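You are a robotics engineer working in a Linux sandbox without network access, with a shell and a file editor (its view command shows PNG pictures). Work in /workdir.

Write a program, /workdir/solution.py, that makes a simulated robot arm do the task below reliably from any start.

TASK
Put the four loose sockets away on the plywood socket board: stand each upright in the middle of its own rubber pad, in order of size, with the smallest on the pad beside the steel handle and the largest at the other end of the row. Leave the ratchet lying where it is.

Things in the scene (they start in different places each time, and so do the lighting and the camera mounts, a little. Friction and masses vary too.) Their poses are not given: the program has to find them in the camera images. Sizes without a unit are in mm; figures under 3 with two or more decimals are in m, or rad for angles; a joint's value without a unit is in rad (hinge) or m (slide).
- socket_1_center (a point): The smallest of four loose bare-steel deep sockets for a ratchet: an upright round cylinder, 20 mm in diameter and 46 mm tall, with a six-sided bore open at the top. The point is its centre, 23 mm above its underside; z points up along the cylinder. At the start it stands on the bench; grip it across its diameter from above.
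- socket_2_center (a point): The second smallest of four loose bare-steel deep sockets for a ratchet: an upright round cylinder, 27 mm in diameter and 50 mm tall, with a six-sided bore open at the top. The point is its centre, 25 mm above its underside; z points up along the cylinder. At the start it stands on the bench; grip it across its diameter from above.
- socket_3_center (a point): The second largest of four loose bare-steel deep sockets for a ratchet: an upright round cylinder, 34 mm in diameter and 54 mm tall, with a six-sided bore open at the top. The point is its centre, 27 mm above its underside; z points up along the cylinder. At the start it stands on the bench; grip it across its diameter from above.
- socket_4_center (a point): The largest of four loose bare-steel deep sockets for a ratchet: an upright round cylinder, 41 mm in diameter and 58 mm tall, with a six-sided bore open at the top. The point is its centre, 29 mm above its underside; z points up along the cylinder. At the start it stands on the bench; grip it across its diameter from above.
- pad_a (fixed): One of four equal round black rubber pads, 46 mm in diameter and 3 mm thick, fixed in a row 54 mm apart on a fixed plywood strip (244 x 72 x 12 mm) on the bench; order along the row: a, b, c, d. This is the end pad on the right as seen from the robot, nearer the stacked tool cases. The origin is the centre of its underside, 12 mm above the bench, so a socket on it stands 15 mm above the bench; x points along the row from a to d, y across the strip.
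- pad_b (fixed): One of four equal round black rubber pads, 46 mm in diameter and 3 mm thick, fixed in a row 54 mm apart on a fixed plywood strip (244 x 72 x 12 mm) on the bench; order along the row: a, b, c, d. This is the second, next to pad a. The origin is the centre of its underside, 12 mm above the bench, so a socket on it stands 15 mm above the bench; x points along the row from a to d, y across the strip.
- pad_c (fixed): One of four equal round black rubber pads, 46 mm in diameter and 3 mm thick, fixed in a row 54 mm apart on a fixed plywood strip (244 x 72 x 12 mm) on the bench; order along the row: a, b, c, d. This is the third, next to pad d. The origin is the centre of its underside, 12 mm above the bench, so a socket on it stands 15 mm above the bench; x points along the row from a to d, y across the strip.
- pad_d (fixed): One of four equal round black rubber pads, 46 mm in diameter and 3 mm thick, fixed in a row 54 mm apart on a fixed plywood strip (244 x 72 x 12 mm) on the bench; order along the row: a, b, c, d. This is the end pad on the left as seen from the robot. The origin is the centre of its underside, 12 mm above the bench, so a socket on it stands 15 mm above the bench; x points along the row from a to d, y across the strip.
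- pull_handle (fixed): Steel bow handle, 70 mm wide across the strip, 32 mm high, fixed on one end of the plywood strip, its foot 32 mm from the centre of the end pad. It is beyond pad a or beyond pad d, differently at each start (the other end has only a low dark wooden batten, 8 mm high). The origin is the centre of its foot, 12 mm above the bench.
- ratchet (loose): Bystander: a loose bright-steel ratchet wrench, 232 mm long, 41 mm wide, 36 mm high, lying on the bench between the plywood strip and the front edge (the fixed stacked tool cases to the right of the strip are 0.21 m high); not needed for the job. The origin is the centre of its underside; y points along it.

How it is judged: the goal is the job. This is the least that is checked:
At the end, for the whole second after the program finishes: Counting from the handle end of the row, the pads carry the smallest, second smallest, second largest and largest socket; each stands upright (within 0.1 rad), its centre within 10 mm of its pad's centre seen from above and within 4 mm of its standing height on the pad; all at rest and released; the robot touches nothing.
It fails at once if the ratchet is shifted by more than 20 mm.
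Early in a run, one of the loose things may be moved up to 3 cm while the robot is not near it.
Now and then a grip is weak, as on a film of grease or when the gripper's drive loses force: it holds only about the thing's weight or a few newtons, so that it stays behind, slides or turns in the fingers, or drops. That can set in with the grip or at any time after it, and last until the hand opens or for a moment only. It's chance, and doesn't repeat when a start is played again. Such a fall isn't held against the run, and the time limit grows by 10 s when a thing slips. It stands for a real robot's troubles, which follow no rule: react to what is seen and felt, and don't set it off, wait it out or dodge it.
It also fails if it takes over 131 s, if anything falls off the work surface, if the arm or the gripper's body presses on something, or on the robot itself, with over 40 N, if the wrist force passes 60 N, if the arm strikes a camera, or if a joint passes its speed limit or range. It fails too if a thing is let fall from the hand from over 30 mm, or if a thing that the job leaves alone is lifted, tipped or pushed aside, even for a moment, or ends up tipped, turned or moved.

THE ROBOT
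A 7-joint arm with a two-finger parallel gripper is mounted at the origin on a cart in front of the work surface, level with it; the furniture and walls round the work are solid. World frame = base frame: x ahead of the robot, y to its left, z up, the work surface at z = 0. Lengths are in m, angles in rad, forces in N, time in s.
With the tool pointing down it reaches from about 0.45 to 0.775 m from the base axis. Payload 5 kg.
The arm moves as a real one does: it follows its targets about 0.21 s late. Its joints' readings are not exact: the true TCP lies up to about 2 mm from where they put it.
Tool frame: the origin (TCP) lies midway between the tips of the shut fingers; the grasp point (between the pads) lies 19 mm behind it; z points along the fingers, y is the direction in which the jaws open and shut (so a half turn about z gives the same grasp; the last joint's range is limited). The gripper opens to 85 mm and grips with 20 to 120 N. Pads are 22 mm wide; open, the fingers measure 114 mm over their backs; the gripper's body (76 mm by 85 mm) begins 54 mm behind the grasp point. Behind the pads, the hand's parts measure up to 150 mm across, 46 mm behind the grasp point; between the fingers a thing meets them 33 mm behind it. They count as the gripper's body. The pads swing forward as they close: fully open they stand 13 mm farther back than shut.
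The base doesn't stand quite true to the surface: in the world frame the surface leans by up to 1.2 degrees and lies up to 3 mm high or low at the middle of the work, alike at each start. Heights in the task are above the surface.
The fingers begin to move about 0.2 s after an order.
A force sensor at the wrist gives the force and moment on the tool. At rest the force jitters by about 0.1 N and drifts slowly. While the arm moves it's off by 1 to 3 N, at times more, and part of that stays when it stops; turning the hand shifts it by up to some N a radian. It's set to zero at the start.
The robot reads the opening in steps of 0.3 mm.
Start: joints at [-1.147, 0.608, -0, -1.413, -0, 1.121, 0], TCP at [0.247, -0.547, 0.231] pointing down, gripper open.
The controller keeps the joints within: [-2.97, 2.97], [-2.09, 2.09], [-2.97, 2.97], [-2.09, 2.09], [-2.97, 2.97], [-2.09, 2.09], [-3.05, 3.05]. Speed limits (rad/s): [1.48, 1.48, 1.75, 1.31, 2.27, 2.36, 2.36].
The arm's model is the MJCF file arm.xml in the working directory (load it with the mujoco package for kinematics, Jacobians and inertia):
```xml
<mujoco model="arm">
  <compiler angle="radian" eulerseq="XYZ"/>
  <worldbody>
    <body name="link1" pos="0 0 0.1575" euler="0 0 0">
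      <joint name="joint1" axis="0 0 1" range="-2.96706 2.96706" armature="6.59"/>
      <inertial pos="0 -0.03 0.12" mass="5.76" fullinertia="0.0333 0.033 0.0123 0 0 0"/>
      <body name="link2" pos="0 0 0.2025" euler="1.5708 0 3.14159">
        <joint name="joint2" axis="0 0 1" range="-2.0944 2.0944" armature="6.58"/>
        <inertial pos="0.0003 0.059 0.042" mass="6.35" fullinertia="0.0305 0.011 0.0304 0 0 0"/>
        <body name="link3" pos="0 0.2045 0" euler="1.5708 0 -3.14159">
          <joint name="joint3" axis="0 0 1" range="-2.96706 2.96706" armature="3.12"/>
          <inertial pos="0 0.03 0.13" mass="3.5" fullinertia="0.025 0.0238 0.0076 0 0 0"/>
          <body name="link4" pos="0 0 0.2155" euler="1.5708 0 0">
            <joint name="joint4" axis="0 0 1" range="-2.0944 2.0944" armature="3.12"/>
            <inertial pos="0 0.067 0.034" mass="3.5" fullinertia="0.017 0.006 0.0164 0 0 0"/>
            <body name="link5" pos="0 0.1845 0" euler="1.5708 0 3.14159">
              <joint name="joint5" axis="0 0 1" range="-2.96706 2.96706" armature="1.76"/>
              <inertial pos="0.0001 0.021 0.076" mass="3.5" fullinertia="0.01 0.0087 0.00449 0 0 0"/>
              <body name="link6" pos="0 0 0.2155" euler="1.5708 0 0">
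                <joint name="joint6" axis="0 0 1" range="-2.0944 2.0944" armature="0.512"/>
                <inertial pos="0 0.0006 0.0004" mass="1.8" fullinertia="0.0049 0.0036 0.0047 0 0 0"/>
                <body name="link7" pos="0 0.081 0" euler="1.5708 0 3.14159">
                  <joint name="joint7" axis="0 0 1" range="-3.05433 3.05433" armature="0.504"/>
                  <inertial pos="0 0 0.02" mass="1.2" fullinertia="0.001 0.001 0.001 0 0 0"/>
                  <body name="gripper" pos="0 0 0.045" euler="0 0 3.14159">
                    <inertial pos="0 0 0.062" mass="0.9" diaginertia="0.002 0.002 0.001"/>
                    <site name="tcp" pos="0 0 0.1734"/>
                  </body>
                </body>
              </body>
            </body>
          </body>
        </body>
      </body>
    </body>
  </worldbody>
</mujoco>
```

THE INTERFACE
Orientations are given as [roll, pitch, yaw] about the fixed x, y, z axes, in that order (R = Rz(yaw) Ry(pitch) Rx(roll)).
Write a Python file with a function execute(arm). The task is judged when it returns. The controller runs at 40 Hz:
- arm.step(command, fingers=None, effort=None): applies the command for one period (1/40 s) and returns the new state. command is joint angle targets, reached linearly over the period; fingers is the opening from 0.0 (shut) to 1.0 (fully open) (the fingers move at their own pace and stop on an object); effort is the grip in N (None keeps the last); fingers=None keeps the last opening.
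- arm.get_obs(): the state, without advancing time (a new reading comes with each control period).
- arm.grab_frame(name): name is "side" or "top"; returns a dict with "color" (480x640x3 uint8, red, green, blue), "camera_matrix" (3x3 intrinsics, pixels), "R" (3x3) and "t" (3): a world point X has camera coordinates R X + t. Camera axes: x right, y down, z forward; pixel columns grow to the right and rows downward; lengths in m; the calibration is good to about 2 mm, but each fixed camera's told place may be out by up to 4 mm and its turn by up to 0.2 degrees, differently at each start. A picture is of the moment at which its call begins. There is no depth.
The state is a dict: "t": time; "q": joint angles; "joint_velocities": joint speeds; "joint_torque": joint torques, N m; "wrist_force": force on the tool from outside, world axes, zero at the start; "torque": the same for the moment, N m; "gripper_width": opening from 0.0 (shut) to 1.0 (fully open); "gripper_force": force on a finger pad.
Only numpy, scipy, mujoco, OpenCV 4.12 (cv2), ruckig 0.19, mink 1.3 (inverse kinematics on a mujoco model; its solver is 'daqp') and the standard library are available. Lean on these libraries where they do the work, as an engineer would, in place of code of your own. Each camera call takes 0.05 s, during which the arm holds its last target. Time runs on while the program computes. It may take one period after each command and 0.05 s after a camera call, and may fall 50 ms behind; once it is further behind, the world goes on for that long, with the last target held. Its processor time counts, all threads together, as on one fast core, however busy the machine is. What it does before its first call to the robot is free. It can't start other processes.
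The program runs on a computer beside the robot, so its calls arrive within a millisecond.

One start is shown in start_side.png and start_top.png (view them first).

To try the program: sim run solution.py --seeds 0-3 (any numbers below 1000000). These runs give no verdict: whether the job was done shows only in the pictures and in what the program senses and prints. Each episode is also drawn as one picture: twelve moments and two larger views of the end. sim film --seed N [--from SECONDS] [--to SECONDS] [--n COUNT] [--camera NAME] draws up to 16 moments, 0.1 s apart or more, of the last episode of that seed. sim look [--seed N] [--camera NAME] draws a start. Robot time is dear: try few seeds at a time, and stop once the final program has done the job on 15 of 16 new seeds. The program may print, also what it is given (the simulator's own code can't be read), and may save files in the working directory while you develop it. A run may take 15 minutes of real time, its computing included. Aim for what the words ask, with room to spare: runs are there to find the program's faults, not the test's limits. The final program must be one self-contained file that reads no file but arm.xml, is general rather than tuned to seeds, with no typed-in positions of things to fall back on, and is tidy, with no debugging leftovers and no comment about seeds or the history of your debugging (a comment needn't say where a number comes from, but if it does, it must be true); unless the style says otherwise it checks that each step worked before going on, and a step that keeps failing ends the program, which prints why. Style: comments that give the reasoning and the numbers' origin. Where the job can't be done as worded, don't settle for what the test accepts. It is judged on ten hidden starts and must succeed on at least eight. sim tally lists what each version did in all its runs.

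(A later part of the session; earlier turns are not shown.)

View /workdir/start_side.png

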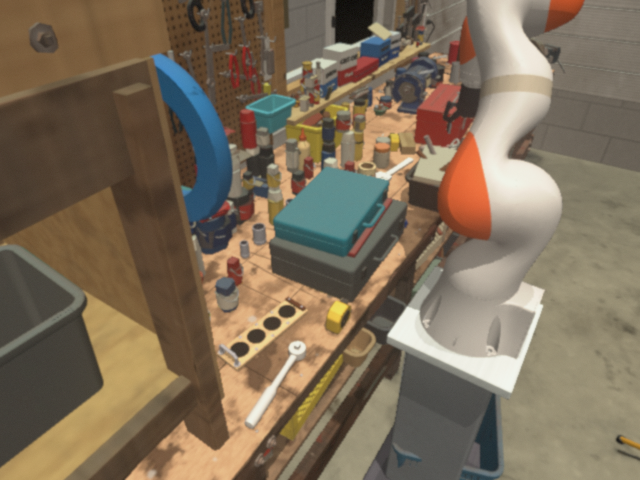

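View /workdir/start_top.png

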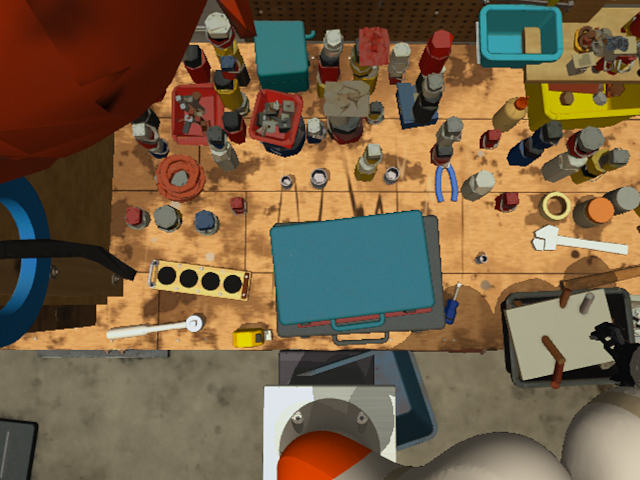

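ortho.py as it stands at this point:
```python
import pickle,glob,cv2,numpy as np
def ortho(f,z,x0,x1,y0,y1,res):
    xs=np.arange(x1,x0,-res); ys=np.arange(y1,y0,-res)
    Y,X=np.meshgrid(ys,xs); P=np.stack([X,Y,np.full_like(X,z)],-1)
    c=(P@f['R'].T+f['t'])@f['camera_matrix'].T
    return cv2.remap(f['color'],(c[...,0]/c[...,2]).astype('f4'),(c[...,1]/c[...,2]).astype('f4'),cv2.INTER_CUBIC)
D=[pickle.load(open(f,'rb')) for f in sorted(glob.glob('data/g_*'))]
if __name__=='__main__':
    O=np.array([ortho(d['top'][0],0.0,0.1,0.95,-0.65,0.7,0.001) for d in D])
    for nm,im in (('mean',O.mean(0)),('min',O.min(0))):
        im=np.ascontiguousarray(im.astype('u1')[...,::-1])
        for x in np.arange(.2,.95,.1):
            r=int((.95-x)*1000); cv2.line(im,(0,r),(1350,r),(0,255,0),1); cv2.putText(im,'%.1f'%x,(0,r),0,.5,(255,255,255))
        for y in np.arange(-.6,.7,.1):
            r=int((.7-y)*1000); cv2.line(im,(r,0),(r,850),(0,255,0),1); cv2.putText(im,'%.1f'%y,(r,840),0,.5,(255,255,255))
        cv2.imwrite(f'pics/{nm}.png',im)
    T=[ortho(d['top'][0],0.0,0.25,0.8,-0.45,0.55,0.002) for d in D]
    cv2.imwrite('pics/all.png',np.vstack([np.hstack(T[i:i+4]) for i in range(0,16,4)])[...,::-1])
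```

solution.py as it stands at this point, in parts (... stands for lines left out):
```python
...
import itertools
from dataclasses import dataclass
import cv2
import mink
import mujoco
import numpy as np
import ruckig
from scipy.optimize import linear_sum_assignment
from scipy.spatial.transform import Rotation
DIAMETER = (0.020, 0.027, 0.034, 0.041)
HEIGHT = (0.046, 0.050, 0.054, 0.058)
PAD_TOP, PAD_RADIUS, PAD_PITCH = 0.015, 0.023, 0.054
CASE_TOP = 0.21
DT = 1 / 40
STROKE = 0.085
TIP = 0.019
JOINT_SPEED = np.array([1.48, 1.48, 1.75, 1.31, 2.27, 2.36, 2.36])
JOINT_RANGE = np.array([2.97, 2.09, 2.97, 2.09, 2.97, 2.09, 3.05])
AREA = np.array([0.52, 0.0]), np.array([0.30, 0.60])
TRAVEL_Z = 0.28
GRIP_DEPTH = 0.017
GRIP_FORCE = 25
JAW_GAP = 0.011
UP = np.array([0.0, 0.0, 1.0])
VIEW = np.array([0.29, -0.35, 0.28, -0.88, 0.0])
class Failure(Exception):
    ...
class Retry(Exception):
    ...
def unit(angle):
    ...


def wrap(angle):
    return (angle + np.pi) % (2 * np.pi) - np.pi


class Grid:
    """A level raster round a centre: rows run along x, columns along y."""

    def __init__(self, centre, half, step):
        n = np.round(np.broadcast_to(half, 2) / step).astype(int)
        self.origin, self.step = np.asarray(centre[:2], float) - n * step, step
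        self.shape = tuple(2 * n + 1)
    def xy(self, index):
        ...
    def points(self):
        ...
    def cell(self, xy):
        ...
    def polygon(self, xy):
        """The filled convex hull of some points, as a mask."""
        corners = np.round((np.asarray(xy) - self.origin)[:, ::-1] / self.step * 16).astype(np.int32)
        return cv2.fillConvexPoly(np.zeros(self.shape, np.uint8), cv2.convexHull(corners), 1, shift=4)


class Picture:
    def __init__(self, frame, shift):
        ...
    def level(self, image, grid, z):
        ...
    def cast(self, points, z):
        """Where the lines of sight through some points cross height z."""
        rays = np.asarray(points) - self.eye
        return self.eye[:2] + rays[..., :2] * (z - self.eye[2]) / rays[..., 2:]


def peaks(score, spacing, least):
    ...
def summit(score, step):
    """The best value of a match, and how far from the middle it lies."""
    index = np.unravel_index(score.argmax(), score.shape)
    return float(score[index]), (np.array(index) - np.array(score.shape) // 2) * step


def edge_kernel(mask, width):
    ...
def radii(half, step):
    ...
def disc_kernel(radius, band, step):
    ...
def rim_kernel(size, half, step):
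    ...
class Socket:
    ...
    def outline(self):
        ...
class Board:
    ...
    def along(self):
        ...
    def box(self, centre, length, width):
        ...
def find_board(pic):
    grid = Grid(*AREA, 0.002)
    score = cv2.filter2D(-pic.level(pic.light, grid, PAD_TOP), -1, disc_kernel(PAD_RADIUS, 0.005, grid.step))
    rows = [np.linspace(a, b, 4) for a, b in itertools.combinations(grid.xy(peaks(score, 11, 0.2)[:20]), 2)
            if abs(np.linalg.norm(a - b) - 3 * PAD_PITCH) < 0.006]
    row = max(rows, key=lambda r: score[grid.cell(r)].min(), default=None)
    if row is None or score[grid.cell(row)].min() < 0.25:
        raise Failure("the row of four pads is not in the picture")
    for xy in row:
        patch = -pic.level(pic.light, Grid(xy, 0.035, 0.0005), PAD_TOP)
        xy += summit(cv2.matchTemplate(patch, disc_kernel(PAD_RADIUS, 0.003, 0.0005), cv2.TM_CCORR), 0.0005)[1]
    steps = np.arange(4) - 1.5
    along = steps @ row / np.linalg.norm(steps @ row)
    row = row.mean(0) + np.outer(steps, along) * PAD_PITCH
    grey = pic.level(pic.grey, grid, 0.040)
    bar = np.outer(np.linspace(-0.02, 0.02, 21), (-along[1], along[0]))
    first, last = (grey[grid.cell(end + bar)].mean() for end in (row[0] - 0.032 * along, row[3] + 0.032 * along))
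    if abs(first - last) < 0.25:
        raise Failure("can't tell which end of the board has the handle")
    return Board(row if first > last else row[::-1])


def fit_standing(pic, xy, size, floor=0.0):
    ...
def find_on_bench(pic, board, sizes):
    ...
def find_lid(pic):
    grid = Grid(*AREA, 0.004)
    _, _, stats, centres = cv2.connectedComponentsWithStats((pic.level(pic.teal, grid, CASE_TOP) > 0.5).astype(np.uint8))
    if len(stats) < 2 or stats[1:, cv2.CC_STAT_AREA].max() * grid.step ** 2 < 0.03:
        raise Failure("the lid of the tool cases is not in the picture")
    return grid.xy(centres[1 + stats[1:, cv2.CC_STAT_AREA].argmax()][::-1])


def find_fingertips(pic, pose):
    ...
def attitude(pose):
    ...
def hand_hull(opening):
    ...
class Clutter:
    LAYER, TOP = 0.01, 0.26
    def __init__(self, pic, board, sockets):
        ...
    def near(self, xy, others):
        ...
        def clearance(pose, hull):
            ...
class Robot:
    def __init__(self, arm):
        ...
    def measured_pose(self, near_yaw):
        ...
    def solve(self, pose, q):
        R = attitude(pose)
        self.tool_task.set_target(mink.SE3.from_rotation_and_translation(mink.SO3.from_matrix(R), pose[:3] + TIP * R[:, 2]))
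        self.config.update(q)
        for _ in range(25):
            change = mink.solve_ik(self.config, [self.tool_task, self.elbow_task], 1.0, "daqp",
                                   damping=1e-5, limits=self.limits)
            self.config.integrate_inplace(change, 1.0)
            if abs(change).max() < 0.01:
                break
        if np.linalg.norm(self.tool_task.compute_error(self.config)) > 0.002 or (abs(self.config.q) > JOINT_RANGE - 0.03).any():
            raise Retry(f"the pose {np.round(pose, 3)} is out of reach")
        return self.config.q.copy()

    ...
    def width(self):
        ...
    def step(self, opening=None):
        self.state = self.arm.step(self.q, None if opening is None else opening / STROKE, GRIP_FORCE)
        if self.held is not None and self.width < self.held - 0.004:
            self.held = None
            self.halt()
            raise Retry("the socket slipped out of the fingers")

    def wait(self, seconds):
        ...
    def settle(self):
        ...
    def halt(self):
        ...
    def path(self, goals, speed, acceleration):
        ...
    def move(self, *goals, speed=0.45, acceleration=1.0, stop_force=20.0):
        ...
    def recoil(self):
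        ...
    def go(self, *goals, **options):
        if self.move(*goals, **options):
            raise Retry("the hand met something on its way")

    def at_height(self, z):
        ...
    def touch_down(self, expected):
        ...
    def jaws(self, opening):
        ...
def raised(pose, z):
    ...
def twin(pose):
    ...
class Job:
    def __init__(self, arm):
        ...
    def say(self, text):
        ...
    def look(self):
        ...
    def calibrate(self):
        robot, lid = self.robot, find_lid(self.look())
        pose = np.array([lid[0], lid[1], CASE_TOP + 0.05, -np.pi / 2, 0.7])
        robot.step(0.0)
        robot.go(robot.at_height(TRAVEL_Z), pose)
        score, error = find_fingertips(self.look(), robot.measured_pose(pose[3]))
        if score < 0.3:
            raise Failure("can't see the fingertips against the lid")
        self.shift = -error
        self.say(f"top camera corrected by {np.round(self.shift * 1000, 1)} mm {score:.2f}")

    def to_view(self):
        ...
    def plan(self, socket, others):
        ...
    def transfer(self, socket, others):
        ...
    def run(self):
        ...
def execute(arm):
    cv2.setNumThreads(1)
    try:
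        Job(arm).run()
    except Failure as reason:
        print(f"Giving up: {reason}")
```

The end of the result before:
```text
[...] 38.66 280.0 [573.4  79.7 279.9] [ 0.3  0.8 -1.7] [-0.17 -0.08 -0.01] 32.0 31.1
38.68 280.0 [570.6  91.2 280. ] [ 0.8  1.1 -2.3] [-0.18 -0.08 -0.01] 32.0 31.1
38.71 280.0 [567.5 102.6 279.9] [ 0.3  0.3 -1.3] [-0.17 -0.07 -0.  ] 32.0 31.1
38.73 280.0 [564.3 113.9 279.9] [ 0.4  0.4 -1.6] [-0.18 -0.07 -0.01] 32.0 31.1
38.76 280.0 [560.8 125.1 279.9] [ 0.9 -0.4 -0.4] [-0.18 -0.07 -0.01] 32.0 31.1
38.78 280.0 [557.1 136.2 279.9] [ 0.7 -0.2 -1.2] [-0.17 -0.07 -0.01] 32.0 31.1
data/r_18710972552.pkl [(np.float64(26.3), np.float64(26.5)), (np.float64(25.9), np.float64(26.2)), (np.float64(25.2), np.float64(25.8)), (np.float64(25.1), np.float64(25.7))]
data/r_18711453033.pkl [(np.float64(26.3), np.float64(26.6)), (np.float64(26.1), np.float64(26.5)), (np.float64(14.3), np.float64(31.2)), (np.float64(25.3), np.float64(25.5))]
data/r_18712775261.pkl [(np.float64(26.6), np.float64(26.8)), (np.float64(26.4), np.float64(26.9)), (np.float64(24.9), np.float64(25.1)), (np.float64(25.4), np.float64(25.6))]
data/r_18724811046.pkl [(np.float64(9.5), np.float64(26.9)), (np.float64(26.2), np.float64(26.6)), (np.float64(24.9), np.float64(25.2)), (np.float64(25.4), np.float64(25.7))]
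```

```bash
cd /workdir; cp solution.py v1.py; cat > solution.py <<'E'
"""Stand four sockets on the pads of the socket board, the smallest beside the handle.

The program first corrects the top camera's told place by showing it the fingertips. Then it
repeats: stand clear, find every socket, and deal with one that is not yet right. An upright
socket is carried to its pad; one that has fallen over is first stood up on the lid of the tool
cases, the only roomy flat place in reach. It ends when a picture shows all four on their pads.

A pose is (x, y, z, yaw, tilt) of the grasp point. The jaws always open level, across the yaw
direction; a positive tilt leans the wrist towards that direction. Leaning about the jaw axis
leaves the pads flat against a socket, so it buys clearance without tipping anything.
"""
import itertools
from collections import Counter
from dataclasses import dataclass

import cv2
import mink
import mujoco
import numpy as np
import ruckig
from scipy.optimize import linear_sum_assignment
from scipy.spatial.transform import Rotation

# From the task's description. A socket's size is its index, 0 for the smallest.
DIAMETER = (0.020, 0.027, 0.034, 0.041)
HEIGHT = (0.046, 0.050, 0.054, 0.058)
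PAD_TOP, PAD_RADIUS, PAD_PITCH = 0.015, 0.023, 0.054
STRIP = (0.244, 0.072)
HANDLE_OFFSET, HANDLE_TOP = 0.032, 0.044
CASE_TOP = 0.21
DT = 1 / 40
STROKE = 0.085
TIP = 0.019  # grasp point to fingertips
JOINT_SPEED = np.array([1.48, 1.48, 1.75, 1.31, 2.27, 2.36, 2.36])
JOINT_RANGE = np.array([2.97, 2.09, 2.97, 2.09, 2.97, 2.09, 3.05])
# From arm.xml.
SHOULDER = np.array([0.0, 0.0, 0.36])
WRIST = 0.2804  # grasp point to the centre of the wrist

# The part of the bench that is searched, as centre and half sizes: about what the arm can reach.
AREA = np.array([0.52, 0.0]), np.array([0.30, 0.60])
# At this height the tallest socket hangs 27 mm above the cases.
TRAVEL_Z = 0.28
# Parked here the arm hides neither the board nor the bench round the cases from the top camera.
VIEW = np.array([0.29, -0.35, TRAVEL_Z, -0.88, 0.0])
# The shelf wall on the left has the bench's colour, so the clutter map misses it. The blue ring
# that hangs on it at wrist height stands out to y = 0.475 (measured with both cameras); less
# 70 mm for the wrist's radius and 25 mm to spare.
WRIST_Y_LIMIT = 0.38

GRIP_DEPTH = 0.015  # grasp point below a socket's top: most of the pad bears, the palm stays clear
JAW_GAP = 0.011  # room each side of a socket: several times the error left after calibration
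GRIP_FORCE, FIRM_FORCE = 25, 80  # the usual grip, and the one used once that is felt to give
SQUEEZE = 0.002  # the opening reads this much under a gripped socket's diameter (measured)
# A contact stiffens by some 70 N/mm (measured) and the arm lags, so anything that may touch goes
# this slowly to stay well under the 60 N limit.
FEEL_SPEED, LAND_SPEED = 0.014, 0.008
CENTRED = 0.005  # a socket seen farther than this from the middle of its pad is set down again
MAX_TRIES = 6  # per socket; putting a fallen one right can take three

UPRIGHT, INVERTED, LYING = "upright", "upside down", "lying"


class Failure(Exception):
    """The job can't go on."""


class Retry(Exception):
    """A step went wrong; look again and start it afresh."""


def unit(angle):
    return np.array([np.cos(angle), np.sin(angle)])


def bearing(xy):
    return np.arctan2(xy[1], xy[0])


def wrap(angle):
    return (angle + np.pi) % (2 * np.pi) - np.pi


def attitude(pose):
    return Rotation.from_euler("ZYX", [pose[3], pose[4], np.pi]).as_matrix()


def wrist_centre(pose):
    return pose[:3] + WRIST * np.append(np.sin(pose[4]) * unit(pose[3]), np.cos(pose[4]))


def at_height(pose, z):
    return np.array([*pose[:2], z, *pose[3:]])


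def opening_for(size):
    return DIAMETER[size] + 2 * JAW_GAP


# ---------------------------------------------------------------------------------- the scene

@dataclass
class Socket:
    size: int
    xy: np.ndarray
    floor: float  # height of what it rests on
    posture: str = UPRIGHT
    heading: float = 0.0  # direction of its axis when it lies
    score: float = 0.0  # how well it matched the picture

    @property
    def top(self):
        return self.floor + (DIAMETER if self.posture == LYING else HEIGHT)[self.size]

    @property
    def centre(self):
        return np.append(self.xy, (self.floor + self.top) / 2)

    def outline(self):
        """Points round both of its ends."""
        ring = unit(np.linspace(0, 2 * np.pi, 32, endpoint=False)).T * DIAMETER[self.size] / 2
        points = np.vstack([np.insert(ring, 2, end * HEIGHT[self.size], axis=1) for end in (-0.5, 0.5)])
        if self.posture == LYING:
            points = Rotation.from_euler("ZY", [self.heading, np.pi / 2]).apply(points)
        return self.centre + points


@dataclass
class Board:
    pads: np.ndarray  # centres, counted from the handle end

    @property
    def along(self):
        return (self.pads[3] - self.pads[0]) / (3 * PAD_PITCH)

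    def box(self, centre, length, width):
        across = np.array([-self.along[1], self.along[0]])
        return np.array([centre + i * length * self.along + j * width * across
                         for i, j in itertools.product((-0.5, 0.5), repeat=2)])

    def covers(self, xy):
        offset = xy - self.pads.mean(0)
        return (abs(offset @ self.along) < STRIP[0] / 2
                and abs(offset @ (-self.along[1], self.along[0])) < STRIP[1] / 2)

    def miss(self, socket):
        return np.linalg.norm(socket.xy - self.pads[socket.size])

    def holds(self, socket):
        return socket.posture == UPRIGHT and self.miss(socket) <= CENTRED


# ------------------------------------------------------------------------------------- vision

class Grid:
    """A level raster round a centre: rows run along x, columns along y."""

    def __init__(self, centre, half, step):
        n = np.round(np.broadcast_to(half, 2) / step).astype(int)
        self.origin, self.step = np.asarray(centre[:2], float) - n * step, step
        self.shape = tuple(2 * n + 1)

    def xy(self, index):
        return self.origin + np.asarray(index) * self.step

    def points(self):
        return self.xy(np.moveaxis(np.indices(self.shape), 0, -1))

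    def cell(self, xy):
        index = np.round((np.asarray(xy) - self.origin) / self.step).astype(int)
        return tuple(np.moveaxis(np.clip(index, 0, np.array(self.shape) - 1), -1, 0))

    def polygon(self, xy):
        """The filled convex hull of some points, as a mask."""
        corners = np.round((np.asarray(xy) - self.origin)[:, ::-1] / self.step * 16).astype(np.int32)
        return cv2.fillConvexPoly(np.zeros(self.shape, np.uint8), cv2.convexHull(corners), 1, shift=4)


class Picture:
    """A frame of the top camera, split into maps of what each pixel may show.

    Colour ratios hardly change with brightness or shadow, and the light's tint is taken out by
    comparing with the bench. The limits were read off pictures under many lights: bare steel is
    about 0.33 less warm than the wood, and the teal lid is colder again by as much.
    """

    def __init__(self, frame, shift):
        self.K, self.R = np.asarray(frame["camera_matrix"]), np.asarray(frame["R"])
        self.eye = -self.R.T @ frame["t"] + np.append(shift, 0.0)
        r, g, b = cv2.split(frame["color"].astype(np.float32))
        self.light = np.log(r + g + b + 30)
        self.warm = warm = (r - b) / (r + b + 10)
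        green = (2 * g - r - b) / (2 * g + r + b + 20)
        some_warm, some_green = (self.level(c, Grid(*AREA, 0.01), 0.0) for c in (warm, green))
        wood_warm, wood_green = (float(np.median(c[some_warm > 0.2])) for c in (some_warm, some_green))
        self.wood = np.float32((abs(warm - wood_warm) < 0.13) & (abs(green - wood_green) < 0.045))
        self.teal = np.float32((warm < wood_warm - 0.52) & (green > 0.03))
        self.steel = np.clip((0.28 - np.hypot(warm - (wood_warm - 0.33), 2 * green)) / 0.16, 0, 1)

    def level(self, image, grid, z):
        """An image resampled onto a grid at height z."""
        to_ray = np.column_stack([(0, grid.step, 0), (grid.step, 0, 0), np.append(grid.origin, z) - self.eye])
        return cv2.warpPerspective(image, self.K @ self.R @ to_ray, grid.shape[::-1],
                                   flags=cv2.INTER_LINEAR | cv2.WARP_INVERSE_MAP)

    def cast(self, points, z):
        """Where the lines of sight through some points cross height z."""
        rays = np.asarray(points) - self.eye
        return self.eye[:2] + rays[..., :2] * (z - self.eye[2]) / rays[..., 2:]

    def silhouettes(self, sockets):
        """The pixels that some sockets cover, and two more all round."""
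        mask = np.zeros(self.light.shape, np.uint8)
        for socket in sockets:
            pixels = (socket.outline() - self.eye) @ (self.K @ self.R).T
            corners = np.round(pixels[:, :2] / pixels[:, 2:]).astype(np.int32)
            cv2.fillConvexPoly(mask, cv2.convexHull(corners), 1)
        return cv2.dilate(mask, np.ones((5, 5))) > 0

    def drop_scenery(self, first, first_sockets):
        """Keep as steel only what may be a socket: not the pads, tins and tools of the first picture."""
        change = abs(self.light - first.light) / 0.25 + abs(self.warm - first.warm) / 0.3
        self.steel *= np.maximum(np.clip(change - 0.2, 0, 1), self.silhouettes(first_sockets))


def peaks(score, least):
    """Cells of the local maxima, best first."""
    top = (score == cv2.dilate(score, np.ones((11, 11)))) & (score > least)
    return np.argwhere(top)[np.argsort(-score[top])]


def summit(score, step):
    """The best value of a match, and how far from the middle it lies."""
    index = np.unravel_index(score.argmax(), score.shape)
    return float(score[index]), (np.array(index) - np.array(score.shape) // 2) * step


def edge_kernel(mask, width):
    """Weights giving the mean in a band just inside an outline less the mean just outside it."""
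    depths = [cv2.distanceTransform(m, cv2.DIST_L2, 5) for m in (mask, 1 - mask)]
    inner, outer = ((d > 0) & (d <= width) for d in depths)
    return np.float32(inner / inner.sum() - outer / outer.sum())


def radii(half, step):
    return np.linalg.norm(Grid((0, 0), half, step).points(), axis=-1)


def disc_kernel(radius, band, step):
    return edge_kernel(np.uint8(radii(radius + 2 * band, step) <= radius), band / step)


def rim_kernel(size, half, step):
    """Weights that answer to a socket's thin bright rim round the darker wall of its bore."""
    r = radii(half, step) - DIAMETER[size] / 2
    rim, bore = (np.exp(-((r + inset) / 0.001) ** 2) for inset in (0.0012, 0.0045))
    return np.float32(rim / rim.sum() - bore / bore.sum())


def find_board(pic):
    """Four dark discs evenly spaced in a row; the handle is the end with steel across it."""
    grid = Grid(*AREA, 0.002)
    dark = cv2.filter2D(-pic.level(pic.light, grid, PAD_TOP), -1, disc_kernel(PAD_RADIUS, 0.005, grid.step))
    rows = [np.linspace(a, b, 4) for a, b in itertools.combinations(grid.xy(peaks(dark, 0.2)[:20]), 2)
            if abs(np.linalg.norm(a - b) - 3 * PAD_PITCH) < 0.006]
    row = max(rows, key=lambda r: dark[grid.cell(r)].min(), default=None)
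    if row is None or dark[grid.cell(row)].min() < 0.4:  # real pads score 0.8 or more
        raise Failure("the row of four pads is not in the picture")
    fine = 0.0005
    for xy in row:
        patch = -pic.level(pic.light, Grid(xy, 0.035, fine), PAD_TOP)
        xy += summit(cv2.matchTemplate(patch, disc_kernel(PAD_RADIUS, 0.003, fine), cv2.TM_CCORR), fine)[1]
    steps = np.arange(4) - 1.5
    along = steps @ row / np.linalg.norm(steps @ row)
    row = row.mean(0) + np.outer(steps, along) * PAD_PITCH
    steel = pic.level(pic.steel, grid, HANDLE_TOP - 0.004)
    bar = np.outer(np.linspace(-0.02, 0.02, 21), (-along[1], along[0]))
    first, last = (steel[grid.cell(end + bar)].mean()
                   for end in (row[0] - HANDLE_OFFSET * along, row[3] + HANDLE_OFFSET * along))
    if abs(first - last) < 0.25:
        raise Failure("can't tell which end of the board has the handle")
    return Board(row if first > last else row[::-1])


def find_lid(pic):
    """The middle of the tool cases' lid: by far the largest teal patch."""
    grid = Grid(*AREA, 0.004)
    _, _, stats, centres = cv2.connectedComponentsWithStats(np.uint8(pic.level(pic.teal, grid, CASE_TOP) > 0.5))
    areas = stats[1:, cv2.CC_STAT_AREA] * grid.step ** 2
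    if areas.max(initial=0) < 0.03:
        raise Failure("the lid of the tool cases is not in the picture")
    return grid.xy(centres[1 + areas.argmax()][::-1])


def find_fingertips(pic, pose):
    """Match the shut fingers' outline against the lid: the score, and seen less known position."""
    step, half, search, z = 0.0005, 0.045, 0.015, pose[2]
    grid = Grid(pose, half, step)
    shape = np.zeros(grid.shape, np.uint8)
    for thickness, reach in ((0.008, TIP), (0.014, 0.012)):  # the pads, and the fingers behind them
        corners = np.array(list(itertools.product((-0.011, 0.011), (-thickness, thickness), (-0.02, reach))))
        shape |= grid.polygon(pic.cast(pose[:3] + corners @ attitude(pose).T, z))
    kernel = edge_kernel(shape, 6) * ((grid.points() - pose[:2]) @ unit(pose[3]) < 0.002)  # tip end only
    kernel /= kernel[kernel > 0].sum()
    hand = 1 - pic.level(pic.teal, Grid(pose, half + search, step), z)
    return summit(cv2.matchTemplate(hand, kernel, cv2.TM_CCORR), step)


def fit_socket(pic, guess):
    """Slide a guess up to 14 mm to where its outline best matches the steel in the picture.

    A true outline scores about 0.7, and a standing socket's rim adds up to 0.3.
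    """
    step, half = 0.001, 0.050
    shape = Grid(guess.xy, half, step).polygon(pic.cast(guess.outline(), guess.top))
    grid = Grid(guess.xy, half + 0.014, step)
    match = cv2.matchTemplate(pic.level(pic.steel, grid, guess.top), edge_kernel(shape, 4), cv2.TM_CCORR)
    light = pic.level(pic.light, grid, guess.top)
    if guess.posture == UPRIGHT:
        rim = cv2.matchTemplate(light, rim_kernel(guess.size, half, step), cv2.TM_CCORR)
        match += np.minimum(rim, 0.3) + 0.05 * rim
    else:
        match += 0.2  # stands in for the rim, so that postures can be compared
    score, offset = summit(match, step)
    return Socket(guess.size, guess.xy + offset, guess.floor, guess.posture, guess.heading, score)


def shows_bore(pic, socket):
    """A closed end is evenly lit; an open one shows the bore's dark wall."""
    half, step = DIAMETER[socket.size] / 2 - 0.0035, 0.001
    face = pic.level(pic.light, Grid(socket.xy, half, step), socket.top)[radii(half, step) <= half]
    return np.ptp(np.percentile(face, (5, 95))) > 0.15


def fit_any_posture(pic, size, xy, floor):
    fits = [fit_socket(pic, Socket(size, xy, floor, posture)) for posture in (UPRIGHT, INVERTED)]
    fits += [fit_socket(pic, Socket(size, xy, floor, LYING, heading)) for heading in np.arange(12) * np.pi / 12]
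    best = max(fits, key=lambda s: s.score)
    if best.posture == LYING:
        return max((fit_socket(pic, Socket(size, best.xy, floor, LYING, best.heading + turn))
                    for turn in np.linspace(-0.15, 0.15, 7)), key=lambda s: s.score)
    return fits[0] if shows_bore(pic, fits[0]) else fits[1]


def steel_spots(pic):
    """Socket-sized patches of steel, best first, as points level with a socket on the bench."""
    grid, z = Grid(*AREA, 0.002), 0.025
    steel = pic.level(pic.steel, grid, z)
    blobs = np.max([cv2.filter2D(steel, -1, disc_kernel(d / 2 + 0.003, 0.01, grid.step)) for d in DIAMETER], 0)
    parked = pic.cast(VIEW[:3], z)
    return [np.append(xy, z) for xy in grid.xy(peaks(blobs, 0.35))
            if np.hypot(*xy) < 0.79 and np.linalg.norm(xy - parked) > 0.08]


def assign(fits, least):
    """From fits[size][spot], the best choice of a different spot for each size."""
    if not fits or not fits[0]:
        return {}
    chosen = [fits[i][j] for i, j in zip(*linear_sum_assignment(
        [[max(s.score, least) for s in row] for row in fits], maximize=True))]
    return {s.size: s for s in chosen if s.score > least}


def find_at_start(pic, board):
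    """The sockets standing on the bench. They score over 0.8, the tins and stains under 0.7."""
    spots = [p[:2] for p in steel_spots(pic) if np.hypot(*p[:2]) > 0.42 and not board.covers(p[:2])][:20]
    return assign([[fit_socket(pic, Socket(size, xy, 0.0)) for xy in spots] for size in range(4)], 0.72)


def find_again(pic, board, expected, lid_height):
    """Look for each socket where it should stand, and for the missing ones anywhere and any way up."""
    fits = [fit_socket(pic, Socket(s.size, s.xy, s.floor)) for s in expected.values()]
    found = {s.size: s for s in fits if s.score > 0.8 and shows_bore(pic, s)}
    if len(found) == 4:
        return found
    taken = np.float32(pic.silhouettes(found.values()))
    places = []
    for spot in steel_spots(pic):
        if pic.level(taken, Grid(spot, 0, 0.001), spot[2]).item() > 0.5:
            continue
        on_lid, on_board = pic.cast(spot, lid_height + 0.02), pic.cast(spot, PAD_TOP + 0.02)
        if pic.level(pic.teal, Grid(on_lid, 0.04, 0.004), lid_height).mean() > 0.45:
            places.append((on_lid, lid_height))
        else:
            places.append((on_board, PAD_TOP) if board.covers(on_board) else (spot[:2], 0.0))
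    return found | assign([[fit_any_posture(pic, size, *place) for place in places[:5]]
                           for size in range(4) if size not in found], 0.6)


# ---------------------------------------------------------------------------------- clearance

def hand_hull(opening):
    """Points over the hand and wrist in tool axes, from the task's figures and pictures of the hand."""
    finger = opening / 2 + 0.014
    # Distance behind the grasp point, half depth, half width.
    linkage = ((-TIP, 0.011, finger), (0.0, 0.011, finger), (0.015, 0.014, finger + 0.014),
               (0.030, 0.019, opening / 4 + 0.046), (0.046, 0.019, 0.070), (0.070, 0.019, 0.070),
               (0.090, 0.019, 0.068))
    # Distance behind the grasp point, radius.
    body = ((0.054, 0.040), (0.08, 0.040), (0.11, 0.040), (0.145, 0.048), (0.18, 0.052), (0.22, 0.058),
            (0.26, 0.068))
    return np.array([(i * x, j * y, -back) for back, x, y in linkage
                     for i, j in itertools.product((-1, 0, 1), (-1, -0.5, 0, 0.5, 1))]
                    + [(*(radius * unit(a)), -back) for back, radius in body
                       for a in np.linspace(0, 2 * np.pi, 20, endpoint=False)])


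class Clutter:
    """Where the fixed things on the bench may be, in level layers, from one top picture.

    A point through which the camera sees bare bench is empty, and since things stand on the
    bench so is all above it. What remains overstates the clutter, which errs on the safe side.
    """
    LAYER, TOP = 0.01, 0.26  # the cases and bottles next to the sockets are lower than TOP

    def __init__(self, pic, board, sockets):
        self.board, self.grid = board, Grid(AREA[0], AREA[1] + 0.1, 0.002)
        strip = board.box(board.pads.mean(0), STRIP[0] + 0.016, STRIP[1] + 0.016)
        # The board and the sockets have known shapes: they are cut out here and put back in near().
        known = [np.vstack([np.insert(strip, 2, z, axis=1) for z in (0.0, HANDLE_TOP)])]
        known += [s.outline() for s in sockets]
        speck = np.ones((5, 5))  # anything under 10 mm across is a stain or a glint
        solid = np.ones(self.grid.shape, np.uint8)
        self.layers = []
        for z in np.arange(0, self.TOP, self.LAYER):
            free = cv2.morphologyEx(np.uint8(pic.level(pic.wood, self.grid, z) > 0.5), cv2.MORPH_OPEN, speck)
            free |= cv2.dilate(np.max([self.grid.polygon(pic.cast(k, z)) for k in known], 0), np.ones((7, 7)))
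            solid = solid & (1 - cv2.morphologyEx(free, cv2.MORPH_CLOSE, speck))
            self.layers.append(solid)

    def near(self, site, others):
        """A function giving the hand's least sideways clearance in a pose at a socket's site."""
        if site.floor > CASE_TOP / 2:  # on the lid the hand is above all the clutter
            return lambda pose: np.inf
        grid = Grid(self.grid.xy(self.grid.cell(site.xy)), 0.2, self.grid.step)
        cells = self.grid.cell(grid.points())
        handle = self.board.box(self.board.pads[0] - HANDLE_OFFSET * self.board.along, 0.010, 0.070)
        extras = [(grid.polygon(handle), HANDLE_TOP)] + [(grid.polygon(s.outline()[:, :2]), s.top) for s in others]
        field = []
        for k, layer in enumerate(self.layers):
            solid = np.max([layer[cells]] + [mask for mask, top in extras if top > k * self.LAYER], 0)
            field.append(cv2.distanceTransform(1 - solid, cv2.DIST_L2, 3)
                         - cv2.distanceTransform(solid, cv2.DIST_L2, 3))
        field = np.array(field + [np.full(grid.shape, np.inf)]) * grid.step
        hull = hand_hull(opening_for(site.size))

        def clearance(pose):
            points = pose[:3] + hull @ attitude(pose).T
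            layer = np.clip(points[:, 2] / self.LAYER, 0, len(field) - 1).astype(int)
            return field[(layer, *grid.cell(points[:, :2]))].min()
        return clearance


# ------------------------------------------------------------------------------------- motion

def timed_path(corners, speed, acceleration):
    """One pose per period along straight legs, which overlap by 0.2 s to round the corners."""
    legs, end = [], 0
    for change in np.diff(corners, axis=0):
        # Turns count as lengths, scaled to keep the wrist joints under their speed limits.
        length = max(np.linalg.norm(change[:3]), 0.25 * abs(change[3]), 0.45 * abs(change[4]), 1e-4)
        request, timing = ruckig.InputParameter(1), ruckig.Trajectory(1)
        request.current_position, request.target_position = [0.0], [length]
        request.max_velocity, request.max_acceleration = [speed], [acceleration]
        request.max_jerk = [8 * acceleration]
        ruckig.Ruckig(1).calculate(request, timing)
        times = np.minimum(np.arange(0, timing.duration + DT, DT), timing.duration)
        share = np.array([timing.at_time(t)[0][0] for t in times]) / length
        begin = max(0, end - min(8, len(share) // 3))
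        legs.append((begin, share, change))
        end = begin + len(share)
    poses = corners[0] + sum(np.outer(share[np.clip(np.arange(end) - begin, 0, len(share) - 1)], change)
                             for begin, share, change in legs)
    # The elbow's range keeps the wrist 0.42 m from the shoulder, so bow the path out where needed.
    for pose in poses:
        wrist = wrist_centre(pose) - SHOULDER
        shortfall = np.sqrt(max(0.44 ** 2 - wrist[2] ** 2, 0)) - np.hypot(*wrist[:2])
        pose[:2] += max(shortfall, 0) * unit(bearing(wrist))
    return poses


class Robot:
    def __init__(self, arm):
        model = mujoco.MjModel.from_xml_path("arm.xml")
        self.config = mink.Configuration(model)
        self.tool_task = mink.FrameTask("tcp", "site", position_cost=1.0, orientation_cost=0.5)
        # Holding joint 3 at zero uses up the spare joint and keeps the elbow over the middle.
        self.elbow_task = mink.PostureTask(model, cost=[0, 0, 0.3, 0, 0, 0, 0])
        self.elbow_task.set_target(np.zeros(7))
        self.limits = [mink.ConfigurationLimit(model)]
        self.arm, self.state = arm, arm.get_obs()
        self.q = np.array(self.state["q"])
        self.pose = self.measured_pose(0.0)
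        self.effort = GRIP_FORCE
        self.held = None  # opening at which the jaws hold a socket

    def say(self, text):
        print(f"{self.state['t']:5.1f} s  {text}")

    @property
    def width(self):
        return self.state["gripper_width"] * STROKE

    def measured_pose(self, near_yaw):
        self.config.update(np.array(self.state["q"]))
        tcp = self.config.get_transform_frame_to_world("tcp", "site")
        R = tcp.rotation().as_matrix()
        yaw, tilt, _ = Rotation.from_matrix(R).as_euler("ZYX")
        return np.array([*(tcp.translation() - TIP * R[:, 2]), near_yaw + wrap(yaw - near_yaw), tilt])

    def solve(self, pose, q):
        """Joint angles for a pose, starting from q; None if it is out of reach."""
        R = attitude(pose)
        self.tool_task.set_target(
            mink.SE3.from_rotation_and_translation(mink.SO3.from_matrix(R), pose[:3] + TIP * R[:, 2]))
        self.config.update(q)
        for _ in range(25):
            change = mink.solve_ik(self.config, [self.tool_task, self.elbow_task], 1.0, "daqp",
                                   damping=1e-5, limits=self.limits)
            self.config.integrate_inplace(change * min(1, 0.3 / (abs(change).max() + 1e-9)), 1.0)
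            if abs(change).max() < 0.01:
                break
        error = np.linalg.norm(self.tool_task.compute_error(self.config))
        return self.config.q.copy() if error < 0.002 and (abs(self.config.q) < JOINT_RANGE - 0.03).all() else None

    def can_work_at(self, pose):
        """Whether the arm can come down to a pose, clear of the wall and of a straight elbow or wrist."""
        if wrist_centre(pose)[1] > WRIST_Y_LIMIT or np.linalg.norm(wrist_centre(pose) - SHOULDER) < 0.44:
            return False
        q = np.array([bearing(pose), 0.6, 0, -1.4, 0, 1.1, bearing(pose) - pose[3]])
        for z in (TRAVEL_Z, pose[2]):
            q = self.solve(at_height(pose, z), q)
            if q is None or q[3] > -0.4 or q[5] < 0.25:
                return False
        return True

    def step(self, opening=None):
        """One period; while a socket is held, also watch the grip."""
        self.state = self.arm.step(self.q, None if opening is None else opening / STROKE, self.effort)
        if self.held is None:
            return
        if self.width < self.held - 0.005:
            self.held = None
            self.recoil()
            raise Retry("the socket slipped out of the fingers")
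        if self.effort == GRIP_FORCE and self.state["gripper_force"] < 0.8 * GRIP_FORCE:
            self.effort = FIRM_FORCE
            self.say("the grip is giving: squeezing harder")

    def wait(self, seconds):
        for _ in range(round(seconds / DT)):
            self.step()

    def settle(self):
        """Let the lagging arm come within about a millimetre of its target."""
        for _ in range(40):
            if abs(self.state["q"] - self.q).max() < 0.0015:
                break
            self.step()

    def recoil(self):
        """Stop where the arm is now. A brief order backwards cancels some of its lag."""
        self.pose, here = self.measured_pose(self.pose[3]), np.array(self.state["q"])
        self.q = here + np.clip(here - self.q, -0.01, 0.01)
        self.wait(0.075)
        self.q = here

    def move(self, *goals, speed=0.45, acceleration=1.0, stop_force=20.0):
        """Move through some poses; returns True if a force on the hand cut the move short."""
        rest = np.array(self.state["wrist_force"])
        for pose in timed_path(np.array([self.pose, *goals]), speed, acceleration):
            start, goal = self.q, self.solve(pose, self.q)
            if goal is None:
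                raise Retry(f"the pose {np.round(pose, 3)} is out of reach")
            self.pose = pose
            periods = 1 + int((abs(goal - start) / (0.8 * JOINT_SPEED * DT)).max())
            for share in np.arange(1, periods + 1) / periods:
                self.q = start + share * (goal - start)
                self.step()
                if np.linalg.norm(self.state["wrist_force"] - rest) > stop_force:
                    self.recoil()
                    return True
        return False

    def go(self, *goals, **options):
        """A move that should touch nothing."""
        if self.move(*goals, **options):
            raise Retry("the hand met something on its way")

    def go_over(self, pose):
        """Reach a pose from above, clearing the clutter unless it is only a small correction away."""
        near = np.linalg.norm(pose[:2] - self.pose[:2]) < 0.015 and abs(pose[3] - self.pose[3]) < 0.4
        z = max(pose[2], self.pose[2]) if near else max(TRAVEL_Z, pose[2])
        self.go(at_height(self.pose, z), at_height(pose, z), pose)

    def touch_down(self, expected, beyond):
        """Go down until something bears, at most `beyond` past the expected height.

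        No contact is not an error: a weak grip lets a socket slide up unfelt, and the next
        picture shows the outcome either way.
        """
        self.settle()
        stages = ((expected + 0.007, FEEL_SPEED), (expected - beyond, LAND_SPEED))
        for z, speed in stages:
            # The force reading wanders by about 1 N at these speeds.
            if z < self.pose[2] and self.move(at_height(self.pose, z), speed=speed, stop_force=3.0):
                return True
        return False

    def jaws(self, opening):
        self.held, self.effort = None, GRIP_FORCE
        self.step(opening)
        self.wait(0.25)  # the fingers start 0.2 s late
        for _ in range(20):
            before = self.width
            self.wait(0.075)
            if abs(self.width - before) < 0.0005:
                break

    def grip(self, size):
        """Close on a socket and check by the opening that it is the one meant."""
        self.settle()
        self.jaws(0.0)
        if abs(self.width + SQUEEZE - DIAMETER[size]) > 0.003:  # sizes are 7 mm apart
            width = self.width
            self.jaws(opening_for(size))
            raise Retry(f"the jaws closed to {width * 1000:.0f} mm")
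        self.held = self.width


# ------------------------------------------------------------------------------------ the job

def grip_height(socket):
    """Height of the grasp point for carrying. On a lying socket the fingertips reach the floor."""
    return socket.floor + TIP + 0.003 if socket.posture == LYING else socket.top - GRIP_DEPTH


def turning_offset(size, lying):
    """How far above a socket's centre to hold it with the hand leaning 45 degrees.

    The fingertips' corners are then 21 mm below the grasp point and must clear the lid, and the
    socket's near corner must stay short of the palm.
    """
    return max(0.0245 - DIAMETER[size] / 2, 0.008) if lying else 0.005


class Job:
    def __init__(self, arm):
        self.arm, self.robot = arm, Robot(arm)
        self.say = self.robot.say
        self.shift = np.zeros(2)  # correction to the top camera's told place
        self.lid_height = CASE_TOP  # replaced by the felt height once something is set down there
        self.lid = find_lid(self.look())
        self.calibrate()
        self.first = self.look_from_aside()
        self.board = find_board(self.first)
        self.sockets = find_at_start(self.first, self.board)
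        if len(self.sockets) < 4:
            raise Failure(f"only {len(self.sockets)} of the four sockets can be seen")
        self.first_sockets = list(self.sockets.values())
        self.clutter = Clutter(self.first, self.board, self.first_sockets)

    def look(self):
        self.robot.settle()
        return Picture(self.arm.grab_frame("top"), self.shift)

    def look_from_aside(self):
        robot = self.robot
        if np.linalg.norm(robot.pose - VIEW) > 0.02:
            robot.go(at_height(robot.pose, max(TRAVEL_Z, robot.pose[2])), VIEW, speed=0.55, acceleration=1.4)
        return self.look()

    def calibrate(self):
        """The camera's and the joints' errors can add up to the whole 10 mm allowed. Seen from so
        far above they are nearly one sideways shift, which one sight of the fingertips gives."""
        robot = self.robot
        pose = np.array([*self.lid, CASE_TOP + 0.05, -np.pi / 2, 0.7])  # leaning, or the wrist hides them
        robot.step(0.0)
        robot.go(at_height(robot.pose, TRAVEL_Z), pose)
        score, error = find_fingertips(self.look(), robot.measured_pose(pose[3]))
        if score < 0.3:  # a true match scores about 0.6
            raise Failure("can't see the fingertips against the lid")
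        self.shift = -error
        self.say(f"top camera corrected by {np.round(self.shift * 1000, 1)} mm")

    def survey(self):
        """Find all the sockets afresh. One that is missing or rolling gets a few more looks."""
        for _ in range(4):
            pic = self.look_from_aside()
            pic.drop_scenery(self.first, self.first_sockets)
            before, self.sockets = self.sockets, find_again(pic, self.board, self.sockets, self.lid_height)
            if len(self.sockets) == 4 and all(
                    s.posture != LYING or (k in before and np.linalg.norm(s.xy - before[k].xy) < 0.003)
                    for k, s in self.sockets.items()):
                return
            self.robot.wait(0.3)

    def plan(self, socket, site):
        """Poses to take a socket and set it at a site, with room round the hand and little turning.

        Both have the same tilt, so that the socket arrives the way up it started.
        """
        others = [s for s in self.sockets.values() if s.size != socket.size]
        room_at_socket, room_at_site = (self.clutter.near(s, others) for s in (socket, site))
        if socket.posture == LYING:
            pick_yaws, tilts = socket.heading + np.array([0, np.pi]), (0, 0.14, 0.26, 0.5)
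        else:
            pick_yaws, tilts = np.arange(36) * np.pi / 18, (0, 0.14, 0.26)
        if site.floor == PAD_TOP:  # jaws across the row, where there are no neighbours
            site_yaws = bearing(self.board.along) + np.add.outer((0, np.pi), (0, 0.15, -0.15, 0.3, -0.3)).ravel()
        else:
            site_yaws = (np.pi / 2, -np.pi / 2)

        def choices(at, yaws, tilt, room):
            # The last joint is at about bearing - yaw; keep it well inside its range.
            turns = [turn for turn in wrap(np.array(yaws) - bearing(at.xy)) if abs(turn) < 2.6]
            poses = [np.array([*at.xy, grip_height(at), bearing(at.xy) + turn, tilt]) for turn in turns]
            return [(pose, room(pose)) for pose in poses if wrist_centre(pose)[1] <= WRIST_Y_LIMIT]

        options = []
        for tilt in sorted({sign * t for t in tilts for sign in (1, -1)}):
            for (pick, pick_room), (place, place_room) in itertools.product(
                    choices(socket, pick_yaws, tilt, room_at_socket), choices(site, site_yaws, tilt, room_at_site)):
                # Clearance comes first, up to what is plainly enough; a radian of turn is worth 2 mm.
                merit = (min(pick_room, 0.022) + min(place_room, 0.015) + min(pick_room, place_room, 0.008)
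                         - 0.01 * abs(tilt) - 0.002 * abs(pick[3] - place[3]) - 0.001 * abs(pick[3] - VIEW[3]))
                options.append((merit, min(pick_room, place_room), pick, place))
        for _, room, pick, place in sorted(options, key=lambda o: -o[0])[:60]:
            # The clutter map overstates by a centimetre or more, so a small overlap is tried by feel.
            if room > -0.012 and self.robot.can_work_at(pick) and self.robot.can_work_at(place):
                return pick, place, room
        raise Retry("there is no room for the hand round it")

    def carry(self, socket, site, wary):
        """Take a socket and set it down at a site, still held. Returns the height of the floor felt there."""
        robot, size = self.robot, socket.size
        pick, place, room = self.plan(socket, site)
        self.say(f"socket {size + 1} is {socket.posture} at {np.round(socket.centre, 3)}, "
                 f"{min(room, 0.1) * 1000:.0f} mm of room")
        robot.step(opening_for(size))
        if room < 0.003:  # the hand may brush the clutter on its way down
            robot.go_over(at_height(pick, pick[2] + 0.09))
            robot.go(at_height(pick, socket.top + TIP + 0.006), speed=0.03, stop_force=5.0)
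        else:
            robot.go_over(at_height(pick, socket.top + TIP + 0.008))
        if socket.posture == LYING:
            # The pads can only reach round a thin lying socket from just above the floor, so feel
            # for that. They stand about 3 mm back now, and swing forward as they close.
            if not robot.touch_down(pick[2] - 0.006, 0.015) or robot.pose[2] > pick[2] + 0.005:
                raise Retry("the fingertips did not find the floor beside it")
            pick = at_height(pick, robot.pose[2] + 0.006)
            robot.go(pick)
        else:
            robot.settle()
            robot.go(pick, speed=FEEL_SPEED if wary else 0.06, stop_force=5.0)
        robot.grip(size)
        # A socket can slide 34 mm down the pads before it drops, so the feeling starts that high.
        slide = 0.015 if socket.posture == LYING else GRIP_DEPTH + TIP
        try:
            robot.go_over(at_height(place, place[2] + slide + 0.002))
        except Retry:
            if robot.held is not None:  # never let go in the air: put it back where it was
                robot.go_over(at_height(pick, pick[2] + slide + 0.002))
                robot.touch_down(pick[2], 0.005)
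                robot.jaws(opening_for(size))
            raise
        # The pads are within 5 mm of their stated height; the cases' is given only to a centimetre.
        robot.touch_down(place[2], 0.005 if site.floor == PAD_TOP else 0.02)
        robot.jaws(opening_for(size))
        return site.floor + robot.pose[2] - place[2]

    def put_on_pad(self, socket, wary):
        site = Socket(socket.size, self.board.pads[socket.size], PAD_TOP)
        floor = self.carry(socket, site, wary)
        self.sockets[socket.size] = site
        self.say(f"set on its pad, {(floor - PAD_TOP) * 1000:+.1f} mm from the expected height")

    def stand_up(self, socket):
        """Bring a fallen socket onto its other end, or onto an end if it lies.

        Which end of a lying socket is open can't be seen from above; if it comes out upside down
        the next survey shows that, and it is turned over.
        """
        robot, size = self.robot, socket.size
        # Off to the right of the lid's middle, where the camera looks into the bore at a slant.
        site = Socket(size, self.lid + (0.03, -0.06), self.lid_height, socket.posture)
        robot.step(opening_for(size))
        if socket.posture == INVERTED and np.linalg.norm(socket.centre - site.centre) < 0.035:
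            site.xy, yaw = socket.xy, -np.pi / 2
            robot.go_over(np.array([*site.xy, site.top + 0.035, yaw, -np.pi / 4]))
        else:
            site.floor = self.carry(socket, site, wary=True)
            yaw = robot.pose[3]
        for _ in range(1 if socket.posture == LYING else 2):
            site = self.quarter_turn(site, yaw)
        self.lid_height, self.sockets[size] = site.floor, site
        self.say(f"stood on the lid, felt at {site.floor * 1000:.0f} mm")

    def quarter_turn(self, socket, yaw):
        """With the open jaws round a socket on the lid: grip it with the wrist 45 degrees to the left,
        swing to 45 degrees right, and set it down again. Returns the socket as it then rests."""
        robot, size, lying = self.robot, socket.size, socket.posture == LYING
        left, tilt = np.array([0.0, 1.0]), np.pi / 4 * np.sign(np.sin(yaw))
        # The swing turns "left" into "up", so the offset wanted afterwards is taken sideways now.
        above, aside = turning_offset(size, lying), turning_offset(size, not lying)
        start = np.array([*(socket.xy + aside * left), socket.centre[2] + above, yaw, tilt])
        robot.go(at_height(start, start[2] + 0.005))
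        robot.settle()
        robot.go(start, speed=FEEL_SPEED, stop_force=5.0)
        robot.grip(size)
        after = Socket(size, start[:2] + above * left, socket.floor, UPRIGHT if lying else LYING, np.pi / 2)
        end = np.array([*start[:2], after.centre[2] + aside, yaw, -tilt])
        clear = socket.floor + 0.06  # room for the largest socket's corners to swing
        robot.go(at_height(start, clear), at_height(end, clear), at_height(end, end[2] + 0.012))
        robot.touch_down(end[2], 0.008)
        robot.jaws(opening_for(size))
        after.floor += robot.pose[2] - end[2]
        return after

    def next_socket(self, tries):
        """The socket to deal with next, or None. A stray one on the board goes first, as it is in the way."""
        def pad_is_free(socket):
            return all(np.linalg.norm(other.outline()[:, :2] - self.board.pads[socket.size], axis=1).min()
                       > DIAMETER[socket.size] / 2 + 0.004 and
                       np.linalg.norm(other.xy - self.board.pads[socket.size]) > PAD_RADIUS
                       for other in self.sockets.values() if other.size != socket.size)

        waiting = [s for s in self.sockets.values() if not self.board.holds(s) and tries[s.size] < MAX_TRIES
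                   and (s.posture != UPRIGHT or pad_is_free(s))]
        return min(waiting, key=lambda s: (s.floor == 0, s.posture == UPRIGHT, s.size), default=None)

    def run(self):
        tries, troubles = Counter(), {}
        while (socket := self.next_socket(tries)) is not None:
            # Early on a socket may still be moved after the look, so the first grasp is made by
            # feel, as is every second try.
            wary = not tries or tries[socket.size] > 0 and socket.floor < CASE_TOP / 2
            tries[socket.size] += 1
            try:
                if socket.posture == UPRIGHT:
                    self.put_on_pad(socket, wary)
                else:
                    self.stand_up(socket)
            except Retry as trouble:
                self.say(f"socket {socket.size + 1}: {trouble}")
                troubles[socket.size] = trouble
                if self.robot.held is not None:
                    raise Failure(f"socket {socket.size + 1} can't be set down: {trouble}") from trouble
            self.survey()
        for size in range(4):
            if size not in self.sockets:
                raise Failure(f"socket {size + 1} can no longer be seen")
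            if not self.board.holds(self.sockets[size]):
                raise Failure(f"socket {size + 1} is not on its pad after {tries[size]} tries: "
                              f"{troubles.get(size, 'its pad is blocked or it will not stay there')}")
        misses = ", ".join(f"{self.board.miss(self.sockets[size]) * 1000:.1f}" for size in range(4))
        self.say(f"done: all four seen upright, {misses} mm from the middles of their pads")


def execute(arm):
    cv2.setNumThreads(1)  # all threads' time counts, so more of them gain nothing
    try:
        Job(arm).run()
    except (Failure, Retry) as reason:
        print(f"Giving up: {reason}")
E
cat > tv2.py <<'E'
import pickle,glob,time,sys
from solution import *
def bore(pic,socket):
    half, step = DIAMETER[socket.size] / 2 - 0.0035, 0.001
    face = pic.level(pic.light, Grid(socket.xy, half, step), socket.top)[radii(half, step) <= half]
    return np.ptp(np.percentile(face, (5, 95)))
if __name__=='__main__':
  for f in sorted(glob.glob('data/r_187*')):
    log,fr=pickle.load(open(f,'rb')); P=[Picture(x[2],(0,0)) for x in fr]; b=find_board(P[2]); S=find_at_start(P[2],b); F=list(S.values())
    print(f,[np.round((find_at_start(p,b).get(k,s).xy-s.xy)*1e3) for p in P[:2] for k,s in S.items()])
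    for k,p in enumerate(P[3:]):
        p.drop_scenery(P[2],F); S[k]=Socket(k,b.pads[k],PAD_TOP); t=time.time(); S=find_again(p,b,S,.21)
        print('%.2f'%(time.time()-t),[(s.size,s.posture[:3],round(s.score,2),round(float(bore(p,s)),2),round(b.miss(s)*1e3)) for s in S.values()])
  from ortho import D
  sc=[];bo=[]
  for d in D:
    p=Picture(d['top'][0],(0,0)); S=find_at_start(p,find_board(p)); sc.append([S[k].score for k in range(4)]); bo.append([bore(p,S[k]) for k in range(4)])
  print(np.min(sc,0),np.sort(bo,0)[:4])
E
python tv2.py
```

```text
data/r_18710972552.pkl [array([20., -1.]), array([0., 0.]), array([0., 0.]), array([0., 0.]), array([20., -1.]), array([0., 0.]), array([0., 0.]), array([0., 0.])]
0.02 [(0, 'upr', 0.91, 2.02, 3), (1, 'upr', 0.99, 1.84, 311), (2, 'upr', 1.01, 1.92, 656), (3, 'upr', 0.97, 1.79, 348)]
0.02 [(0, 'upr', 0.91, 2.04, 3), (1, 'upr', 0.95, 1.98, 3), (2, 'upr', 1.01, 1.92, 656), (3, 'upr', 0.97, 1.79, 348)]
0.02 [(0, 'upr', 0.91, 2.04, 3), (1, 'upr', 0.96, 1.99, 3), (2, 'upr', 0.91, 1.94, 2), (3, 'upr', 0.96, 1.8, 348)]
0.02 [(0, 'upr', 0.91, 2.02, 3), (1, 'upr', 0.95, 1.97, 3), (2, 'upr', 0.91, 1.94, 2), (3, 'upr', 0.95, 1.72, 2)]
data/r_18711453033.pkl [array([ 9., 19.]), array([0., 0.]), array([0., 0.]), array([0., 0.]), array([ 9., 19.]), array([0., 0.]), array([0., 0.]), array([0., 0.])]
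0.08 [(1, 'upr', 1.02, 1.75, 385), (2, 'upr', 1.01, 1.75, 732), (3, 'upr', 1.01, 1.67, 364), (0, 'upr', 0.7, 1.13, 3)]
0.08 [(1, 'upr', 0.91, 1.53, 1), (2, 'upr', 1.01, 1.75, 732), (3, 'upr', 1.01, 1.67, 364), (0, 'upr', 0.71, 1.13, 3)]
0.07 [(1, 'upr', 0.93, 1.55, 1), (2, 'upr', 0.99, 1.65, 0), (3, 'upr', 1.01, 1.68, 364), (0, 'upr', 0.7, 1.12, 3)]
0.07 [(1, 'upr', 0.93, 1.56, 1), (2, 'upr', 0.99, 1.66, 0), (3, 'upr', 1.05, 1.58, 4), (0, 'upr', 0.7, 1.14, 3)]
data/r_18712775261.pkl [array([0., 0.]), array([0., 0.]), array([ -9., -27.]), array([0., 0.]), array([0., 0.]), array([0., 0.]), array([0., 0.]), array([0., 0.])]
0.02 [(0, 'upr', 0.83, 0.91, 5), (1, 'upr', 1.04, 1.5, 663), (2, 'upr', 1.03, 1.92, 374), (3, 'upr', 1.03, 2.0, 319)]
0.01 [(0, 'upr', 0.81, 0.91, 5), (1, 'upr', 0.82, 1.49, 3), (2, 'upr', 1.03, 1.91, 374), (3, 'upr', 1.03, 2.0, 319)]
0.02 [(0, 'upr', 0.81, 0.89, 5), (1, 'upr', 0.82, 1.39, 3), (2, 'upr', 0.87, 1.77, 0), (3, 'upr', 1.03, 2.0, 319)]
0.02 [(0, 'upr', 0.8, 0.9, 5), (1, 'upr', 0.83, 1.39, 3), (2, 'upr', 0.87, 1.53, 2), (3, 'upr', 0.96, 2.06, 3)]
data/r_18724811046.pkl [array([1., 0.]), array([-10., -13.]), array([0., 0.]), array([0., 0.]), array([0., 0.]), array([0., 0.]), array([0., 0.]), array([0., 0.])]
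0.11 [(1, 'upr', 1.02, 1.58, 632), (2, 'upr', 1.03, 1.67, 383), (3, 'upr', 1.04, 1.73, 311), (0, 'upr', 0.66, 1.24, 6)]
0.18 [(2, 'upr', 1.03, 1.68, 383), (3, 'upr', 1.04, 1.73, 311), (0, 'upr', 0.68, 1.25, 6), (1, 'upr', 0.76, 1.58, 2)]
0.18 [(2, 'upr', 0.83, 1.82, 5), (3, 'upr', 1.04, 1.74, 311), (0, 'upr', 0.67, 1.25, 6), (1, 'upr', 0.76, 1.59, 2)]
0.37 [(3, 'upr', 0.94, 1.87, 2), (0, 'upr', 0.66, 1.25, 6), (1, 'upr', 0.75, 1.6, 2), (2, 'upr', 0.76, 1.81, 4)]
[0.93363953 0.95297813 0.96005982 0.85386455] [[0.90191774 0.83232393 0.75804434 0.69383001]
 [1.08984537 1.18826962 0.91400919 0.94703531]
 [1.19866171 1.24894333 1.28278017 1.30323458]
 [1.27171888 1.28899546 1.40967484 1.38680553]]
```

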